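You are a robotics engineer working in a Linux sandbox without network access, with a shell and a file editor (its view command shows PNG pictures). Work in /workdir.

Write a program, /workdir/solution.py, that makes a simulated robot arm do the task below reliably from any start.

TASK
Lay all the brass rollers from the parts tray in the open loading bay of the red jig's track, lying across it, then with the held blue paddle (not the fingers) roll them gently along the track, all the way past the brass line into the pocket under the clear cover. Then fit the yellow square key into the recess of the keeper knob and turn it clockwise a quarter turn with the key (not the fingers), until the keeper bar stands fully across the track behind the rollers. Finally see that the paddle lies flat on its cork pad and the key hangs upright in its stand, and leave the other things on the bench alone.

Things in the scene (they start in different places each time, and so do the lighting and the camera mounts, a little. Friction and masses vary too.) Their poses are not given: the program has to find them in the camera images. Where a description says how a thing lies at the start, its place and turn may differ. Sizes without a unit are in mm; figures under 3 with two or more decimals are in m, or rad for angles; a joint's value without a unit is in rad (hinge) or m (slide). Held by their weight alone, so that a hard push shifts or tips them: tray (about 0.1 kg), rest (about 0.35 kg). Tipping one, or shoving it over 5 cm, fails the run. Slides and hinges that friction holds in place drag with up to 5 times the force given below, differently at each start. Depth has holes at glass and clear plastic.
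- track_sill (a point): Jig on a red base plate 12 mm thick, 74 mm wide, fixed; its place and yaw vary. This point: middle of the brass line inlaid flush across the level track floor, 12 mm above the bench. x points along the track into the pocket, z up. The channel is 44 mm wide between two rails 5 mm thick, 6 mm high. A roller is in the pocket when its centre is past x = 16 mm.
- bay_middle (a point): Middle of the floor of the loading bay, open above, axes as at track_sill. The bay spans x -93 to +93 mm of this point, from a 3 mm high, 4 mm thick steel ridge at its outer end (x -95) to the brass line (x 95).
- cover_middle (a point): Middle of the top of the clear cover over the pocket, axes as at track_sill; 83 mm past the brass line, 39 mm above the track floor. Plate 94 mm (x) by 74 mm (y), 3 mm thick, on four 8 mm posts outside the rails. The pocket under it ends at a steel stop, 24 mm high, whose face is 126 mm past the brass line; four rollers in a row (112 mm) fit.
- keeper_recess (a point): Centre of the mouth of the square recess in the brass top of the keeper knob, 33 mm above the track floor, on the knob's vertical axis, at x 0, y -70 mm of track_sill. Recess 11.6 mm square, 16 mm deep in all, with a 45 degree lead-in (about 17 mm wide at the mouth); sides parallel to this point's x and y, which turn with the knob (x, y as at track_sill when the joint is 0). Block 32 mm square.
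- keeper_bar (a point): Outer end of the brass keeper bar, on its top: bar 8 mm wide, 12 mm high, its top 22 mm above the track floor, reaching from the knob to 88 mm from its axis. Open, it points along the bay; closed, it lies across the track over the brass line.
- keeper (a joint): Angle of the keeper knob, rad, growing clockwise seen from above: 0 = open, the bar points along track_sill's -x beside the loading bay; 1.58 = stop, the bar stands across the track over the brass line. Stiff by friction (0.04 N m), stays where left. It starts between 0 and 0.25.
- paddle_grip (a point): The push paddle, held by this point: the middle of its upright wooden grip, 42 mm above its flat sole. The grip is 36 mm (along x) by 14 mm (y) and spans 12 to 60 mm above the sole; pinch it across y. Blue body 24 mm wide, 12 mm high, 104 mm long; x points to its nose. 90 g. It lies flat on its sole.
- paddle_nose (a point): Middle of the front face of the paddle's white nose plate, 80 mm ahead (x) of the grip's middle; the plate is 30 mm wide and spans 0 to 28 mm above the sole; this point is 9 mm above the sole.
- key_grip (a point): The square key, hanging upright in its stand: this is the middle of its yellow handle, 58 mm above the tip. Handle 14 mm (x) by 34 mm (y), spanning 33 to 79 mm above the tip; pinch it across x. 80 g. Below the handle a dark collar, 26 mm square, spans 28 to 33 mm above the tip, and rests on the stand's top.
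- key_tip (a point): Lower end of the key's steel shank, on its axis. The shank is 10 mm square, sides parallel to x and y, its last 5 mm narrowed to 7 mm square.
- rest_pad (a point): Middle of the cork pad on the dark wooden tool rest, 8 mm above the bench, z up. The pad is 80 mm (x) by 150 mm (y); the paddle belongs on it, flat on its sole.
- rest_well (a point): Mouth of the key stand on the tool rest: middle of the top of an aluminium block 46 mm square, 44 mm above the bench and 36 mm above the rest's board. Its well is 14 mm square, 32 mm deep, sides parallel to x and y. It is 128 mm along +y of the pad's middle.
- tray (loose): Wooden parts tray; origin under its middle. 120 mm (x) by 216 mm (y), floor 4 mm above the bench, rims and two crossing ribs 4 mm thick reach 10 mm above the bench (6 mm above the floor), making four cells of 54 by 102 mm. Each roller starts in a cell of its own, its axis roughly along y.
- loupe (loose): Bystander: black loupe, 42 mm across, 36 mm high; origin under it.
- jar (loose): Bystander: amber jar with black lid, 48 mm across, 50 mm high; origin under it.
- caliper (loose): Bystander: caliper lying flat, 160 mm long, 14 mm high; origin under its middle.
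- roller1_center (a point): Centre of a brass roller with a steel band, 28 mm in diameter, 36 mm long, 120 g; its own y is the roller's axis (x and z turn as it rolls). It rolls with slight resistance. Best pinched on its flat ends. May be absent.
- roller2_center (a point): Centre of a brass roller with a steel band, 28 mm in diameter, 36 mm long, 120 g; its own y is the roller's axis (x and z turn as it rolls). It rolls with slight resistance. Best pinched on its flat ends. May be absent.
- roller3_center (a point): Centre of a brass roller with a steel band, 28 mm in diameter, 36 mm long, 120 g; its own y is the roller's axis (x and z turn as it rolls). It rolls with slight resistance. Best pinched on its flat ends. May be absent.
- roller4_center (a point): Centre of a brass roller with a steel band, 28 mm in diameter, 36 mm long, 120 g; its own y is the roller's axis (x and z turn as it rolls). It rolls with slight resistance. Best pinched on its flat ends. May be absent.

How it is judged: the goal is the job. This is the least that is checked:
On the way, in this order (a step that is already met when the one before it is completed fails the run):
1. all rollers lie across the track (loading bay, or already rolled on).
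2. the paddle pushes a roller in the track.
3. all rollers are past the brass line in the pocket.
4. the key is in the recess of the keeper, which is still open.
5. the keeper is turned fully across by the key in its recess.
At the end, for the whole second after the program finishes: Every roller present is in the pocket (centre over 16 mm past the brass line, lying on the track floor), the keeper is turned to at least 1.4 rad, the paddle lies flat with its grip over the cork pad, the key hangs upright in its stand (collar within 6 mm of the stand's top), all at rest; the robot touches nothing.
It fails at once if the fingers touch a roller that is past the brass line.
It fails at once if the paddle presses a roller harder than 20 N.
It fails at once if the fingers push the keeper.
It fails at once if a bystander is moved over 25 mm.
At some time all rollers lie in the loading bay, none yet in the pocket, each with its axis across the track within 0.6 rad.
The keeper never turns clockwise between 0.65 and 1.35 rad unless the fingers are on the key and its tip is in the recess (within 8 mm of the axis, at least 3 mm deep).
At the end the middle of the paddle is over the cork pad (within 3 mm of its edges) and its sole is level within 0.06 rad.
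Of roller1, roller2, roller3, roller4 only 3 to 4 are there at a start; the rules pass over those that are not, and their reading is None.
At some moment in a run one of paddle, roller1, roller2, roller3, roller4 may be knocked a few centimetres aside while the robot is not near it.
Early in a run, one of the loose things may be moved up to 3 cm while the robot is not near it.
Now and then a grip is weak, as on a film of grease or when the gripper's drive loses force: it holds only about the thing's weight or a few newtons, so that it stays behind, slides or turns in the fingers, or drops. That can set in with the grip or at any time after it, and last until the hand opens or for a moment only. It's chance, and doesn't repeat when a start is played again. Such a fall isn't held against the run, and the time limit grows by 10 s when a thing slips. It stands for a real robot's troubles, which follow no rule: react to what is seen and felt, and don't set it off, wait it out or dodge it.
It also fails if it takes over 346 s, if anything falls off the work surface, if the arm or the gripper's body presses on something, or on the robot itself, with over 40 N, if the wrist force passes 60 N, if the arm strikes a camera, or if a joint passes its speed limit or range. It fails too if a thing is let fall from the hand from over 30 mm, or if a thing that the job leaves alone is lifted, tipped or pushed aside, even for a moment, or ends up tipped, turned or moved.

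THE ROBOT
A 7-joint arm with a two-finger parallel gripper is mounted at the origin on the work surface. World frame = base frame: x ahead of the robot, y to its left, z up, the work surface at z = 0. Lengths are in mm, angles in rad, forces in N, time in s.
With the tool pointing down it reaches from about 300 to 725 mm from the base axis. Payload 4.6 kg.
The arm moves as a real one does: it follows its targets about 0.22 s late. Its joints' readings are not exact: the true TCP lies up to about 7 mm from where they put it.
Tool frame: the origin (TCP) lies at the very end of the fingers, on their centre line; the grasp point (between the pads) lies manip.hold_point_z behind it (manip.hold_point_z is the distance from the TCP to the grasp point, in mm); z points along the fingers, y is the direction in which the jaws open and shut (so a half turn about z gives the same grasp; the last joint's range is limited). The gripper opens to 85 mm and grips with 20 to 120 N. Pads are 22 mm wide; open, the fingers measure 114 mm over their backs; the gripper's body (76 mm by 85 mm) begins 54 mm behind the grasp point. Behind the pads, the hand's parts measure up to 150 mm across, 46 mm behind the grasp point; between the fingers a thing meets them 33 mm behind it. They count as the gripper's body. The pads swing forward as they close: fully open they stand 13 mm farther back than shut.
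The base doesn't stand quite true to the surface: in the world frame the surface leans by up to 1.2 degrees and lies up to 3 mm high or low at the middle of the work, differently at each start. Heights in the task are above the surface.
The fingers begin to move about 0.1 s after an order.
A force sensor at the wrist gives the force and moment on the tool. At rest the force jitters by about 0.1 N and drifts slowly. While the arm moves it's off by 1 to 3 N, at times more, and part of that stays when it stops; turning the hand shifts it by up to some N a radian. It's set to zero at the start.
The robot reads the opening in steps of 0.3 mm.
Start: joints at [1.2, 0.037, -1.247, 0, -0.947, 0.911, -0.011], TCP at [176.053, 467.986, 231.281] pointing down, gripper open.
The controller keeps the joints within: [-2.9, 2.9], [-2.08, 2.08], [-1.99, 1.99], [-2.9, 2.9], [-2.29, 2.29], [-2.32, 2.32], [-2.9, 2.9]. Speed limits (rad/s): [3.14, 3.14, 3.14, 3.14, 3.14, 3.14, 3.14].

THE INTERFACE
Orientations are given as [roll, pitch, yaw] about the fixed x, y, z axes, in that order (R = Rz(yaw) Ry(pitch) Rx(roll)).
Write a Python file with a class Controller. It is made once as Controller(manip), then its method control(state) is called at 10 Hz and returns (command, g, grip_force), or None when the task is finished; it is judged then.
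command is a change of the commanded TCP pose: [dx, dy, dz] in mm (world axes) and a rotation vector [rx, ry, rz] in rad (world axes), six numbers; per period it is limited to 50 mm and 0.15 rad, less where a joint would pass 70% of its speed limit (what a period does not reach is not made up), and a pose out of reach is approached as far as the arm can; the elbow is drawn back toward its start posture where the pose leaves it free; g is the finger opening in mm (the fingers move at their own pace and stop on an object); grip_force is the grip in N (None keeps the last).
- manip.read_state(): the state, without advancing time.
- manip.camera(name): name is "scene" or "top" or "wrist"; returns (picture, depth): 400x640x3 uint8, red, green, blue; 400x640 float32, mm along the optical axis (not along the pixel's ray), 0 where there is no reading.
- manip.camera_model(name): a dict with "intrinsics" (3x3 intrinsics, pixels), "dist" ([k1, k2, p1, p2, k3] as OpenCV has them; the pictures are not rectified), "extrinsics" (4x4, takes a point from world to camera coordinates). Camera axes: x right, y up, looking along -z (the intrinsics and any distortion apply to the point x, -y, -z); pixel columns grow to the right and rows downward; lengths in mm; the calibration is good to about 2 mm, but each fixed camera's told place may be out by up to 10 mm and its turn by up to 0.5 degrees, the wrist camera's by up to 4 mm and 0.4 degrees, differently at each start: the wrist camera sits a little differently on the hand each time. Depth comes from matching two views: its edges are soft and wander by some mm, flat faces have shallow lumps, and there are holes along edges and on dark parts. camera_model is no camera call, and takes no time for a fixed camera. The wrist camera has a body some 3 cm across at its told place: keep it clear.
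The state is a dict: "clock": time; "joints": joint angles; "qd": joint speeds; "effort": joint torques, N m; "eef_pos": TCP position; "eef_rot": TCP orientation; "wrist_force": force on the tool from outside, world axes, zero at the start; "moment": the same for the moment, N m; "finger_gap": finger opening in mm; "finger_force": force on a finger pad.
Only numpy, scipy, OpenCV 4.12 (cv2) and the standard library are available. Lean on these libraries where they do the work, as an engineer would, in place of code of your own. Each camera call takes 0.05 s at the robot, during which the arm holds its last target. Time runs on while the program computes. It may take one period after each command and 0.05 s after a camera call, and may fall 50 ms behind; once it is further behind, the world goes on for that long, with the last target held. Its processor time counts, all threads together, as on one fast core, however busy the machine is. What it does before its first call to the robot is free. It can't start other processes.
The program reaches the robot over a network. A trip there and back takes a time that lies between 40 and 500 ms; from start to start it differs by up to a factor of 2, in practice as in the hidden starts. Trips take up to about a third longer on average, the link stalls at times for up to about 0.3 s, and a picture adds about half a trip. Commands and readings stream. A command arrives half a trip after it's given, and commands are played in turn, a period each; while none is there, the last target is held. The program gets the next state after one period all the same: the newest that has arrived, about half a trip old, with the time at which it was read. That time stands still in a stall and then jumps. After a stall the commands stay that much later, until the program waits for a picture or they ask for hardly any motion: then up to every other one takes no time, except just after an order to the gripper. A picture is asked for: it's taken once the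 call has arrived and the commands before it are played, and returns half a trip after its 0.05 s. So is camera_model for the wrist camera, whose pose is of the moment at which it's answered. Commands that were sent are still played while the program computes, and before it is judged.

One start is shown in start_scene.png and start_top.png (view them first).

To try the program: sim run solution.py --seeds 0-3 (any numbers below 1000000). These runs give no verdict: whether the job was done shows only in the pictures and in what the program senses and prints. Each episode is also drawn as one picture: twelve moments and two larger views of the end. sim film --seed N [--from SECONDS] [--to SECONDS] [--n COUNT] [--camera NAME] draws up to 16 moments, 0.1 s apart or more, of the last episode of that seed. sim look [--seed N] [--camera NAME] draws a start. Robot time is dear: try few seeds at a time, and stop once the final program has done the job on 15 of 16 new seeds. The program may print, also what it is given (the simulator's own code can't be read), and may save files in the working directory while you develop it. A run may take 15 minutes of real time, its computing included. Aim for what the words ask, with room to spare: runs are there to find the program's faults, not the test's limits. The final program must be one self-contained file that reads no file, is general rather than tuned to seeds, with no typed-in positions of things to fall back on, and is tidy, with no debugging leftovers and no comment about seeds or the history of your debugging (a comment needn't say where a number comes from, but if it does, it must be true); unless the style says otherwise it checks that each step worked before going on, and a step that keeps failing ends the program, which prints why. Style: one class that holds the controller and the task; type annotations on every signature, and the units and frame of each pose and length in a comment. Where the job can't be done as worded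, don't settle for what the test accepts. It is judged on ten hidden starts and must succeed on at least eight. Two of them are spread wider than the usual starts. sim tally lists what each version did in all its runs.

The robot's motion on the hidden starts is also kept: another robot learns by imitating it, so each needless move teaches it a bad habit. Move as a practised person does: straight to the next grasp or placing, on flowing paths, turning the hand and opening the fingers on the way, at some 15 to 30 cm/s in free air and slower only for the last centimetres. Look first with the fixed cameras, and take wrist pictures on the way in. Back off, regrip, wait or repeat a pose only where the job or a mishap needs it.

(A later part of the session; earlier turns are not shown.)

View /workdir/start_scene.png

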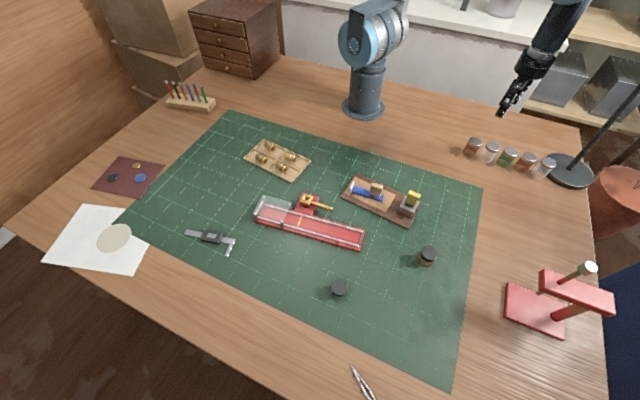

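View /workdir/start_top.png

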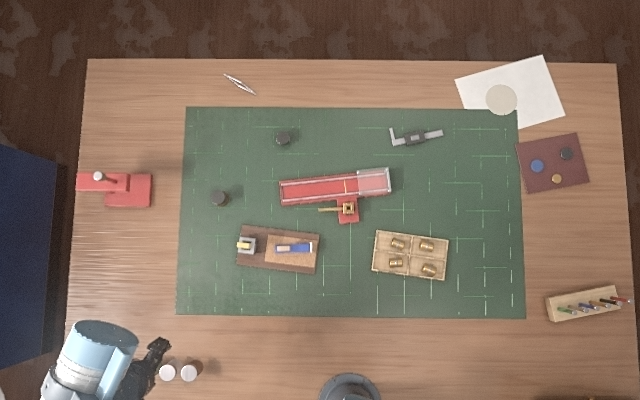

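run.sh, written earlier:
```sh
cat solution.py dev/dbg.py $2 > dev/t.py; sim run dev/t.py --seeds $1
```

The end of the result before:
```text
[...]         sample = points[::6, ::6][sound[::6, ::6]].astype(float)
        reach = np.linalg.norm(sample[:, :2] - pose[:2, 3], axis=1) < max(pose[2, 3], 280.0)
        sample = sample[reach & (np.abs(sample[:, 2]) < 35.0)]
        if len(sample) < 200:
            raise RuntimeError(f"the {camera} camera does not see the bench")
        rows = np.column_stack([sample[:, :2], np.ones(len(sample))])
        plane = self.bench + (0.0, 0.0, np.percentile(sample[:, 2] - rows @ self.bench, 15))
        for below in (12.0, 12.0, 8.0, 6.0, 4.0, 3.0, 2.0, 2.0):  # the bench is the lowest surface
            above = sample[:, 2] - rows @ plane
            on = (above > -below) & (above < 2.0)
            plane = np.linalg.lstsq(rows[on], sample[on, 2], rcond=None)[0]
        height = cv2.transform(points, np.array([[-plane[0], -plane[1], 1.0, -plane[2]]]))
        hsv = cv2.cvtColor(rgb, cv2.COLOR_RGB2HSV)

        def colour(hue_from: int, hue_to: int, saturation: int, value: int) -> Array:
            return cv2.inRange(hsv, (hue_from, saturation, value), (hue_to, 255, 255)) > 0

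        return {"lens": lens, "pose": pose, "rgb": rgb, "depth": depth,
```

```bash
cd /workdir && python3 dev/off.py; cat run.sh; wc -l solution.py; sim tally | tail -40
```

```bash
cd /workdir && sed -n 1,420p solution.py
```

```bash
cd /workdir && sed -n 420,800p solution.py
```

```bash
cd /workdir && sed -n 800,1200p solution.py
```

```text
0.37 [ 2.44  3.12 -0.89] 3 [671.8  -61.71] -1.74 [array([-339.,   22.])] [3.0, 3.0, 3.0]
0.34 [-0.53  0.46  2.06] 3 [664.87 -38.94] -1.58 [array([-288.,   77.])] [0.6, 0.6, 0.6]
0.35 [ 1.86 -0.47  1.75] 4 [699.99  13.3 ] -1.51 [array([-165.,   99.])] [0.2, 0.2, 0.2, 0.2]
0.34 [0.75 0.24 4.63] 3 [685.89  -2.61] -1.75 [array([-265.,   80.])] [0.1, 0.1, 0.1]
0.35 [1.5  2.4  0.42] 3 [601.53  47.74] -1.78 [array([-199.,   95.])] [0.1, 0.1, 0.1]
0.35 [-0.8   0.71  2.06] 4 [681.21  52.22] -1.72 [array([-331.,   15.])] [0.1, 0.1, 0.1, 0.1]
0.35 [-1.39  0.58  2.76] 3 [700.19  24.15] -1.75 [array([-289.,   24.])] [0.0, 0.0, 0.0]
0.35 [2.41 0.16 4.02] 3 [684.89  48.96] -1.76 [array([-187.,   85.])] [0.3, 0.3, 0.3]
0.34 [-0.93  4.27  3.36] 3 [624.36  -3.43] -1.75 [array([-235.,   66.])] [3.0, 3.0, 3.0]
0.36 [1.8  2.92 1.71] 4 [673.71 -21.69] -1.63 [array([-253.,   60.])] [3.1, 3.1, 3.1, 3.1]
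0.35 [-3.02  3.55 -0.46] 4 [666.32  26.44] -1.6 [array([-191.,   91.])] [3.1, 3.1, 3.1, 3.1]
0.36 [-0.25 -1.37  3.92] 3 [664.2   67.66] -1.67 [array([-226.,   74.])] [2.9, 2.9, 2.9]
0.35 [-2.31  1.3   3.65] 3 [688.67 -10.24] -1.68 [array([-263.,   29.])] [3.1, 3.1, 3.1]
0.35 [ 3.93 -0.61 -1.26] 4 [661.23 -38.34] -1.77 [array([-280.,    3.])] [2.9, 2.9, 2.9, 2.9]
0.37 [ 1.68 -0.1  -0.04] 4 [667.7    9.33] -1.57 [array([-206.,  108.])] [0.1, 0.1, 0.1, 0.1]
0.37 [2.3  1.31 3.26] 4 [632.8    3.86] -1.67 [array([-232.,   63.])] [0.2, 0.2, 0.2, 0.2]
cat solution.py dev/dbg.py $2 > dev/t.py; sim run dev/t.py --seeds $1
1225 solution.py
version 1, dev/probe0.py: 1 runs, on seeds 1; peak wrist force 0 N, highest fall 0 mm, largest shift of a thing to be left alone 0 mm
version 2, dev/probe1.py: 1 runs, on seeds 1; peak wrist force 1 N, highest fall 0 mm, largest shift of a thing to be left alone 0 mm
version 3, dev/probe0.py: 16 runs, on seeds 10-25; peak wrist force 0 N, highest fall 0 mm, largest shift of a thing to be left alone 0 mm
version 4, dev/t.py: 3 runs, on seeds 10-12; peak wrist force 24 N, highest fall 1 mm, largest shift of a thing to be left alone 5 mm
version 5, dev/t.py: 1 runs, on seeds 10; peak wrist force 18 N, highest fall 0 mm, largest shift of a thing to be left alone 14 mm
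version 6, dev/t.py: 4 runs, on seeds 11-14; peak wrist force 65 N, highest fall 1 mm, largest shift of a thing to be left alone 7 mm
version 7, dev/t.py: 3 runs, on seeds 12-14; peak wrist force 15 N, highest fall 0 mm, largest shift of a thing to be left alone 10 mm
version 8, dev/t.py: 4 runs, on seeds 15-18; peak wrist force 15 N, highest fall 0 mm, largest shift of a thing to be left alone 2 mm
version 9, dev/t.py: 2 runs, on seeds 19-20; peak wrist force 67 N, highest fall 70 mm, largest shift of a thing to be left alone 4 mm
version 10, dev/t.py: 2 runs, on seeds 19-20; peak wrist force 46 N, highest fall 71 mm, largest shift of a thing to be left alone 4 mm
version 11, dev/t.py: 2 runs, on seeds 21-22; peak wrist force 13 N, highest fall 1 mm, largest shift of a thing to be left alone 0 mm
The program as it stands hasn't run.
```

```text
"""Load the rollers into the jig, roll them home with the paddle, lock them in with the key.

Lengths are in mm, angles in rad, forces in N, moments in N m, times in s. A pose is a 4x4
matrix that takes a thing's own frame to the world frame, unless its comment names another.
A height is measured from the bench along the bench's normal. The things' own frames:
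  jig     track_sill: x along the track into the pocket, z up from the track floor
  keeper  keeper_recess: the bar points along -x
  rest    rest_pad: the key stand lies along +y
  paddle  on the sole under the grip's middle, x toward the nose
  key     key_tip, z up the shank, x across the thin side of the handle
  roller  its centre, y along its axis, z as nearly up as can be
The fixed cameras find the things roughly; the wrist camera, set true against the fingers,
fits each thing's shape to its depth picture on the way in.
"""
from collections import Counter
from collections.abc import Callable, Generator, Sequence
from itertools import product
from typing import Any

import cv2
import numpy as np
from scipy.optimize import least_squares, linear_sum_assignment
from scipy.spatial import KDTree
from scipy.spatial.transform import Rotation

Array = np.ndarray
View = dict[str, Any]
Command = tuple[Array, float, float]
Steps = Generator[Command, None, Any]

# Shapes as boxes (x0, x1, y0, y1, z0, z1), mm, each in its thing's own frame.
BOXES = {
    "jig": [(-197, 137, -37, 37, -12, 0), (-30, 30, -108, -30, -12, 0), (-192, -188, -22, 22, -4, 3),
            (-192, 130, 22, 27, -4, 6), (-192, 130, -27, -22, -4, 6)],
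    "cover": [(36, 130, -37, 37, 36, 39), *((x, x + 8, y, y + 8, 0, 38) for x in (36, 122) for y in (-37, 29))],
    "keeper": [(-16, 16, -16, 16, -30, -3), (-88, 0, -4, 4, -23, -11)],
    "rest": [(-60, 60, -77.5, 155.5, -8, 0), (-23, 23, 105, 151, -4, 36)],
    "paddle": [(-26, 76, -12, 12, 0, 12), (74, 80, -15, 15, 0, 28), (-18, 18, -7, 7, 6, 60)],
    "key": [(-7, 7, -17, 17, 33, 79), (-13, 13, -13, 13, 28, 33), (-5, 5, -5, 5, 5, 30),
            (-3.5, 3.5, -3.5, 3.5, 0, 8)],
}
ROLLER_RADIUS, ROLLER_LENGTH = 14.0, 36.0  # mm
FLOOR_HEIGHT, PAD_HEIGHT = 12.0, 8.0  # track floor and cork pad, mm above the bench
RECESS = (0.0, -70.0, 33.0)  # mm, jig frame
WELL = (0.0, 128.0, 36.0)  # mm, rest frame
KEY_SEATED = 28.0  # depth of the key's tip in the well with the collar down, mm
KEY_ENGAGED = 13.5  # depth of the key's tip in the recess for turning, mm
KEY_PLAY = 0.36  # the most that the hand turns before the keeper follows, rad
KEEPER_STOP, KEEPER_SHUT = 1.58, 1.5  # rad
NOSE_X, PADDLE_MIDDLE_X = 80.0, 28.0  # mm, paddle frame
STOP_X, COVER_X, POCKET_X = 126.0, 36.0, 19.0  # mm, jig frame; POCKET_X lets the bar pass
BAY_X, SLOT_PITCH = -95.0, 31.0  # middle and pitch of the row of rollers, mm, jig frame
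SOLE_LIFT = 6.0  # paddle's sole over the track floor while it pushes, mm

PERIOD = 0.1  # s
FAST, SLOW, PUSHING, SINK = 280.0, 50.0, 55.0, 45.0  # mm/s; SINK is the descent during a picture
ACCELERATION = 700.0  # mm/s^2
TURN_RATE = 1.45  # rad/s
BYSTANDER_HEIGHT = 54.0  # mm
SHOULDER, WRIST_LENGTH, ARM_LENGTH = (0.0, 0.0, 295.0), 368.0, 812.0  # mm: world; wrist to TCP; at full stretch
INNER_REACH = 350.0  # paths keep this far from the base axis, mm
BUMP_FORCE = 22.0  # N
GRIP_FORCE = {"roller": 24.0, "paddle": 42.0, "key": 30.0}  # N; light, so that a jam slides the thing
OPENINGS = {"roller": (16.0, 7.0), "paddle": (26.0, 8.0), "key": (26.0, 8.0)}  # over the width, mm: roomy, tight
MAX_FAILURES, MAX_RUNS = 5, 14  # of one step
POINTING_DOWN = np.diag([1.0, -1.0, -1.0, 1.0])  # half turn about x
MOVE_FLAT, MOVE_LEVEL, MOVE_FREE = (0, 1, 5), (0, 1, 2, 5), (0, 1, 2, 3, 4, 5)  # of x y z rx ry rz


class Controller:
    """Perception, motion and the job, which runs as a generator of 10 Hz commands."""

    def __init__(self, manip: Any) -> None:
        cv2.setNumThreads(1)
        self.manip = manip
        self.boxes = {name: np.array(boxes, float) for name, boxes in BOXES.items()}
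        self.skins = {name: self._sample_skin(name) for name in (*BOXES, "roller")}
        self.lenses: dict[str, dict[str, Array]] = {}
        self.state: dict[str, Any] = {}
        self.target = np.eye(4)  # commanded TCP pose, world
        self.gap, self.grip_force = 85.0, 50.0  # commanded, mm and N
        self.mount = np.eye(4)  # wrist camera (OpenCV axes) in the tool frame
        self.bench = np.zeros(3)  # z = a x + b y + c, mm, world, as the wrist camera last saw it
        self.stations: list[tuple[Array, Array]] = []  # TCP point (mm, world) and bench plane, seen at rest
        self.poses: dict[str, Array] = {}  # jig, keeper, rest, paddle, key as last seen, world
        self.rollers: list[Array] = []  # poses of the rollers that are not in the hand, world
        self.roller_count = 0
        self.holding: str | None = None
        self.held = np.eye(4)  # pose of the held thing in the tool frame
        self.held_width = 0.0  # mm between the pads
        self.picked = np.eye(4)  # pose at which the held thing was taken up, world
        self.free_force = np.zeros(3)  # wrist reading in free air, N, world
        self.way_out: list[Array] = []  # TCP points, world, that the next travel starts through
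        self.behind_bay = np.zeros((0, 3))  # what stands under the paddle's tail: points, mm, jig frame
        self.checked = False
        self.job = self._run()

    def control(self, state: dict[str, Any]) -> Command | None:
        self.state = state
        return next(self.job, None)

    # ------------------------------------------------------------------ the job

    def _run(self) -> Steps:
        runs: Counter[str] = Counter()
        failures: Counter[str] = Counter()
        self.target = self._tool_pose(self.state)
        try:
            self._survey()
        except RuntimeError as trouble:
            print(f"Stopped: {trouble}")
            return
        while step := self._next_step():
            name = step.__name__.strip("_").replace("_", " ")
            if failures[name] >= MAX_FAILURES or runs[name] >= MAX_RUNS:
                print(f"Stopped: '{name}' keeps failing ({runs[name]} tries, {failures[name]} mishaps)")
                return
            runs[name] += 1
            try:
                yield from step()
            except RuntimeError as trouble:
                failures[name] += 1
                print(f"{self.state['clock']:.1f} s, {name}: {trouble}")
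        print("Done: rollers in the pocket, keeper shut, paddle and key put away")

    def _next_step(self) -> Callable[[], Steps] | None:
        """Choose what to do from what was last seen, so that a mishap just redoes its part."""
        places = [self._roller_place(roller) for roller in self.rollers]
        loaded = "loose" not in places and len(places) >= self.roller_count
        home = loaded and "bay" not in places
        shut = self._keeper_angle() > KEEPER_SHUT
        if self.holding == "roller":
            return self._lay_roller
        if self.holding and -self.held[2, 2] < np.cos(1.1):
            return self._lay_aside
        if self.holding == "paddle":
            usable = loaded and not home and not shut and self._held_true()
            return self._push_rollers if usable else self._stow_paddle
        if self.holding == "key":
            return self._turn_keeper if home and not shut and self._held_true() else self._stow_key
        if "paddle" not in self.poses or "key" not in self.poses:
            return self._search
        if not shut:
            if not loaded:
                return self._fetch_roller if "loose" in places else self._search
            return self._fetch_key if home and self._paddle_stowed() else self._fetch_paddle
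        if not self._key_stowed():
            return self._fetch_key
        if not self._paddle_stowed():
            return self._fetch_paddle
        return None if self.checked else self._check_rest

    def _fetch_roller(self) -> Steps:
        def nearest(rollers: list[Array], point: Array) -> Array | None:  # poses and point (mm): world
            loose = [roller for roller in rollers if self._roller_place(roller) == "loose"]
            return min(loose, key=lambda roller: np.linalg.norm(roller[:3, 3] - point), default=None)

        expected = nearest(self.rollers, self.target[:3, 3])
        view = yield from self._look_at("roller", expected, 68.0)
        roller = nearest(view["rollers"], expected[:3, 3])
        if roller is None or np.linalg.norm((roller - expected)[:2, 3]) > 100.0:
            self.rollers = [other for other in self.rollers if other is not expected]
            raise RuntimeError("the roller is not where it was")
        yield from self._grasp(view, "roller", roller)

    def _lay_roller(self) -> Steps:
        yield from self._carry_over(self._free_slot(), 58.0, "jig")
        yield from self._set_down(self._free_slot())

    def _fetch_paddle(self) -> Steps:
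        yield from self._fetch_tool("paddle", 70.0)

    def _fetch_key(self) -> Steps:
        yield from self._fetch_tool("key", 70.0)

    def _fetch_tool(self, name: str, standoff: float) -> Steps:  # standoff: mm over the grasp
        self.checked = False
        step = self._next_step()
        view = yield from self._look_at(name, self.poses[name], standoff)
        if name not in self.poses:
            raise RuntimeError(f"the {name} is not where it was")
        if self._next_step() == step:
            yield from self._grasp(view, name, self.poses[name])

    def _push_rollers(self) -> Steps:
        def paddle_at(nose_x: float, dip: float) -> Array:  # mm in the jig frame, rad nose down; world
            return self.poses["jig"] @ self._pose((nose_x, 0.0, SOLE_LIFT), (0, dip, 0)) @ self._pose((-NOSE_X, 0, 0))

        def behind_rollers() -> Array:  # paddle pose, world, its tail raised over any bystander
            nose_x = min(self._in_jig(roller)[0, 3] for roller in self.rollers) - ROLLER_RADIUS - 6.0
            x, _, z = self.behind_bay[self.behind_bay[:, 0] > nose_x - 125.0].T
            least = min(np.max(np.arctan2(z + 5.0 - SOLE_LIFT, np.maximum(nose_x - 12.0 - x, 1.0)), initial=0.0), 0.6)
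            for dip in np.arange(least, 0.65, 0.05):  # dipping the nose also brings the wrist within reach
                paddle = paddle_at(nose_x - 12.0 * np.sin(dip), dip)
                if self._stretch(self._pose((0.0, 0.0, 56.0)) @ self._tool_for(paddle)) < ARM_LENGTH - 18.0:
                    break
            return paddle

        yield from self._carry_over(behind_rollers(), 56.0, "jig")
        if self._next_step() != self._push_rollers:
            return
        start = self._tool_for(behind_rollers())
        end = self._tool_for(paddle_at(min(STOP_X - 2 * ROLLER_RADIUS * self.roller_count - 3.5, COVER_X - 6.0), 0.0))
        nose = self.held @ self._pose((NOSE_X, 0.0, 0.0))  # tool frame
        yield from self._glide([start[:3, 3] + 30.0 * self._up()], start, finish=8.0, aligned=20.0)
        try:
            yield from self._glide([], end, speed=PUSHING, finish=25.0, finish_speed=25.0, limit=12.0, pivot=nose)
        finally:  # the rollers that have gone under the cover cannot be seen in depth
            nose_x = self._in_jig(self.target @ nose)[0, 3]
            was = sorted(self._in_jig(roller)[0, 3] for roller in self.rollers)[:self.roller_count]
            self.rollers = [self.poses["jig"] @ self._pose((max(x, nose_x + ROLLER_RADIUS * (2 * k + 1)), 0, ROLLER_RADIUS))
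                            for k, x in enumerate(was)]
        self.way_out = [end[:3, 3] + self.poses["jig"][:3, :3] @ (-12.0, 0.0, 30.0)]
        yield from self._look(free_air=False)
        if any(self._roller_place(roller) != "pocket" for roller in self.rollers):
            raise RuntimeError("a roller is short of the pocket")

    def _stow_paddle(self) -> Steps:
        def on_pad() -> Array:  # paddle pose, world, lengthwise on the pad
            ways = [self.poses["rest"] @ self._pose((0.0, -5.0, 0.0), (0, 0, yaw)) @ self._pose((-PADDLE_MIDDLE_X, 0, 0))
                    for yaw in (-np.pi / 2, np.pi / 2)]
            return min(ways, key=lambda paddle: self._effort(self._tool_for(paddle)))

        yield from self._carry_over(on_pad(), 58.0, "rest")
        yield from self._set_down(on_pad())

    def _turn_keeper(self) -> Steps:
        def in_recess() -> Array:  # key pose, world, its tip in the mouth
            turned = [self.poses["keeper"] @ self._pose(turn=(0, 0, k * np.pi / 2)) for k in range(4)]
            return min(turned, key=lambda key: abs(self._wrist_turn(self._tool_for(key))))

        yield from self._carry_over(in_recess(), 30.0, "jig", sink=False)
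        if self._next_step() != self._turn_keeper:
            return
        yield from self._insert(in_recess(), KEY_ENGAGED)
        yield from self._twist(KEEPER_STOP - self._keeper_angle() + KEY_PLAY)
        yield from self._look(free_air=False)
        if self._keeper_angle() < KEEPER_SHUT and self._held_true():
            yield from self._twist(min(KEEPER_STOP - self._keeper_angle() + 0.05, 0.35))
            yield from self._look(free_air=False)
        yield from self._twist(-0.12)  # take the load off the shank before it is drawn out
        if self._keeper_angle() < KEEPER_SHUT:
            yield from self._release()
            raise RuntimeError("the keeper did not turn all the way")

    def _stow_key(self) -> Steps:
        def in_well() -> Array:  # key pose, world, its tip in the mouth
            turned = [self.poses["rest"] @ self._pose(WELL, (0, 0, k * np.pi / 2)) for k in range(4)]
            return min(turned, key=lambda key: self._effort(self._tool_for(key)))

        yield from self._carry_over(in_well(), 48.0, "rest")
        yield from self._insert(in_well(), KEY_SEATED - 1.0)
        yield from self._release()

    def _lay_aside(self) -> Steps:
        """Put a toppled tool down on a clear patch of bench, where the hand has room to right it."""
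        name, lying = self.holding, self.target @ self.held
        clutter = self._clutter(5.5)
        clutter = clutter[np.linalg.norm((clutter - lying[:3, 3])[:, :2], axis=1) > 30.0]
        spots = np.mgrid[360:700:20, -360:361:20].reshape(2, -1).T.astype(float)
        room = KDTree(np.vstack([clutter, self._solids(name)])[:, :2]).query(spots)[0]  # mm
        merit = np.minimum(room, 110.0) - 0.08 * np.linalg.norm(spots - lying[:2, 3], axis=1)
        spot = spots[np.argmax(merit - 1000.0 * (np.linalg.norm(spots, axis=1) > 680.0))]
        skin = self.skins[name][0] @ lying[:3, :3].T
        lying[:3, 3] = -np.array([*(skin[:, :2].min(axis=0) + skin[:, :2].max(axis=0)) / 2, skin[:, 2].min()])
        clutter = np.vstack([clutter[self._height(clutter) > 16.0], self._solids(name)])

        def cost(pose: Array) -> float:  # of laying it at pose (world) and righting it from there
            tool, width, _ = self._grasps(name, pose)[2]
            clashes = self._clashes(clutter, tool, width + 26.0)
            return self._effort(tool) + self._effort(self._tool_for(pose)) + 0.1 * clashes

        pose = min((self._level(spot, 0.0, yaw) @ lying for yaw in np.arange(12) * np.pi / 6), key=cost)
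        yield from self._carry_over(pose, 70.0, "bench", sink=False)
        pose[2, 3] -= np.min(self._height(self._apply(pose, self.skins[name][0])))
        yield from self._set_down(pose)

    def _check_rest(self) -> Steps:
        """Rise clear and see that the paddle and the key are where they belong."""
        over = self.poses["rest"] @ self._pose((0.0, 75.0, 165.0), (0, 0, -np.pi / 2)) @ POINTING_DOWN
        yield from self._travel(over)
        yield from self._look(wanted=("paddle", "key"))
        if "paddle" not in self.poses or "key" not in self.poses:
            raise RuntimeError("the paddle or the key is not on the rest")
        self.checked = True

    def _search(self) -> Steps:
        """Find what was dropped or knocked away: from above first, then with the arm aside."""
        def found() -> bool:
            return self._next_step() != self._search

        here = self.target[:3, 3]
        yield from self._travel(self._level(here, 190.0, self._yaw(self.target)) @ POINTING_DOWN)
        yield from self._look()
        if not found():
            self._spot_missing()
        if not found():
            aside = np.arctan2(here[1], here[0]) - 0.8 * np.sign(here[1])
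            spot = 450.0 * np.array([np.cos(aside), np.sin(aside)])
            yield from self._travel(self._level(spot, 220.0, aside) @ POINTING_DOWN)
            yield from self._look()
            self._spot_missing()
        if not found():
            raise RuntimeError("a roller or a tool is nowhere to be seen")

    # ------------------------------------------------------------------ where things stand

    def _in_jig(self, pose: Array) -> Array:  # world -> jig frame
        return np.linalg.inv(self.poses["jig"]) @ pose

    def _roller_place(self, roller: Array) -> str:  # roller: pose, world
        local = self._in_jig(roller)
        x, y, z = local[:3, 3]
        if not (-180.0 < x < STOP_X and abs(y) < 16.0 and abs(z - ROLLER_RADIUS) < 8.0):
            return "loose"
        if x > POCKET_X:
            return "pocket"
        across = abs(local[1, 1]) > np.cos(0.3) and abs(local[2, 1]) < 0.11 and abs(y) < 8.0
        return "bay" if across or x > -6.0 else "loose"  # the fingers keep off near the line

    def _free_slot(self) -> Array:  # roller pose, world
        taken = [local[0, 3] for local in map(self._in_jig, self.rollers) if abs(local[1, 3]) < 40.0]
        room = 0.0 if abs(self.held[1, 1]) > 0.9 else 17.0  # for fingers that hold it by its round side
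        first = BAY_X + SLOT_PITCH * (self.roller_count - 1) / 2
        for x in (*np.arange(first - room, -171.0, -0.5), *np.arange(first, -19.0)):
            if all(abs(x - other) >= SLOT_PITCH + room for other in taken):
                return self.poses["jig"] @ self._pose((x, 0.0, ROLLER_RADIUS))
        raise RuntimeError("no room is left in the bay")

    def _keeper_angle(self) -> float:  # rad, clockwise from open
        return -self._yaw(self._in_jig(self.poses["keeper"]))

    def _paddle_stowed(self) -> bool:
        local = np.linalg.inv(self.poses["rest"]) @ self.poses["paddle"]
        x, y, z = self._apply(local, np.array([PADDLE_MIDDLE_X, 0.0, 0.0]))
        return abs(x) < 28.0 and abs(y) < 45.0 and abs(z) < 3.0 and local[2, 2] > np.cos(0.05)

    def _key_stowed(self) -> bool:
        local = np.linalg.inv(self.poses["rest"]) @ self.poses["key"]
        off = self._apply(local, np.array([0.0, 0.0, KEY_SEATED])) - WELL
        return np.hypot(off[0], off[1]) < 6.0 and abs(off[2]) < 3.5 and local[2, 2] > np.cos(0.2)

    def _held_true(self) -> bool:
        """Whether the paddle or key sits in the fingers well enough to work with."""
        grip = (0.0, 0.0, 42.0 if self.holding == "paddle" else 58.0)
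        off = self._apply(self.held, np.array(grip)) + (0.0, 0.0, self.manip.hold_point_z)
        return -self.held[2, 2] > np.cos(0.2) and np.linalg.norm(off) < 12.0

    # ------------------------------------------------------------------ handling

    def _grasps(self, name: str, pose: Array) -> list[tuple[Array, float, float]]:
        """Ways to hold a thing at pose (world): TCP pose (world), width (mm), how awkward."""
        def lean(angle: float) -> Array:
            return POINTING_DOWN @ self._pose(turn=(0, angle, 0))

        quarter = self._pose(turn=(0, 0, np.pi / 2))
        if name == "roller" and abs(pose[2, 1]) > 0.8:
            upright = self._level(pose[:3, 3], self._height(pose[:3, 3]), 0.0)
            return [(upright @ self._pose(turn=(0, 0, yaw)) @ lean(0.95) @ self._pose((0, 0, 3.0)),
                     2 * ROLLER_RADIUS, 0.0) for yaw in np.arange(8) * np.pi / 4]
        if name == "roller":
            low = pose @ self._pose((0.0, 0.0, -6.0))
            ways = [(low @ lean(angle), ROLLER_LENGTH, abs(angle) * 3) for angle in (0.0, 0.4, -0.4)]
            ways += [(low @ self._pose((x, 0, 2.0)) @ POINTING_DOWN, ROLLER_LENGTH, 1.5) for x in (6.0, -6.0)]
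            ways += [(low @ quarter @ POINTING_DOWN, 2 * ROLLER_RADIUS, 3.0)]
        elif pose[2, 2] > 0.7:
            grip = self._pose((0.0, 0.0, (42.0 if name == "paddle" else 58.0) - self.manip.hold_point_z))
            ways = [(pose @ grip @ (POINTING_DOWN if name == "paddle" else quarter @ POINTING_DOWN), 14.0, 0.0)]
        else:
            return self._toppled_grasps(name, pose)
        half = self._pose(turn=(0, 0, np.pi))
        return ways + [(tool @ half, width, awkward) for tool, width, awkward in ways]

    def _toppled_grasps(self, name: str, pose: Array) -> list[tuple[Array, float, float]]:
        """As _grasps, for a paddle or key on its side.

        The first ways lean the hand halfway, so that it leans the other way once the thing is
        upright. The later ones come straight down and only serve to move it out of a corner.
        """
        frames = [pose @ self._pose((0.0, 0.0, 40.0 if name == "paddle" else 54.0), (0, 0, k * np.pi / 2))
                  for k in range(4)]
        side = max(range(4), key=lambda k: frames[k][2, 0])  # the one with x up
        width = ((14.0, 36.0) if name == "paddle" else (34.0, 14.0))[side % 2]
        leaning, plumb = (frames[side] @ POINTING_DOWN @ self._pose(turn=(0, -angle, 0)) for angle in (np.pi / 4, np.pi / 2))
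        holds = [(leaning, width, 0.0), (plumb, width, 6.0)]
        if name == "paddle" and side % 2:
            for x in (36.0, 54.0):  # across its body
                across = plumb @ self._pose(turn=(0, 0, np.pi / 2))
                across[:3, 3] = self._apply(pose, np.array([x, 0.0, 6.0]))
                holds.append((across, 12.0, 6.5))
        holds += [(tool @ self._pose(turn=(0, 0, np.pi)), width, awkward) for tool, width, awkward in holds[1:]]
        ways = []
        for tool, width, awkward in holds:
            lowest = np.min(self._height(self._apply(tool, np.array([[11.0, 0.0, 0.0], [-11.0, 0.0, 0.0]]))))
            deepest = min((lowest - 2.0) / -tool[2, 2], 6.0)  # of the TCP past the middle of the grip, mm
            ways += [(tool @ self._pose((0.0, 0.0, deepest - back)), width, awkward + 0.3 * back) for back in (0, 2.5, 5)]
        return ways

    def _solids(self, but: str | None) -> Array:
        """Surface points (mm, world) of the known things but one, with the cover that depth misses."""
        things = [(name, pose) for name, pose in self.poses.items() if name != but]
        things += [("cover", self.poses["jig"])] + [("roller", roller) for roller in self.rollers if but != "roller"]
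        return np.vstack([self._apply(pose, self.skins[name][0]) for name, pose in things])

    def _wrist_turn(self, tool: Array) -> float:  # tool: TCP pose, world; rad from facing outward
        turn = self._split(tool)[2] - np.arctan2(tool[1, 3], tool[0, 3])
        return float(np.arctan2(np.sin(turn), np.cos(turn)))

    def _effort(self, tool: Array) -> float:
        """How hard a TCP pose (world) is to take up; the job's own poses face ahead or right."""
        tilt_x, tilt_y, yaw = self._split(tool)
        stretch = self._stretch(tool)
        strain = max(310.0 - stretch, stretch - (ARM_LENGTH - 50.0), 0.0) / 6.0
        return abs(yaw + 0.9) + np.hypot(tilt_x, tilt_y) + strain + 10.0 * (abs(self._wrist_turn(tool)) > 2.6)

    def _stretch(self, tool: Array) -> float:  # tool: TCP pose, world; mm from shoulder to wrist
        return float(np.linalg.norm(tool[:3, 3] - WRIST_LENGTH * tool[:3, 2] - SHOULDER))

    def _clashes(self, points: Array, tool: Array, gap: float) -> int:
        """Count the points (mm, world) in the way of the hand at a TCP pose (world) and gap (mm)."""
```

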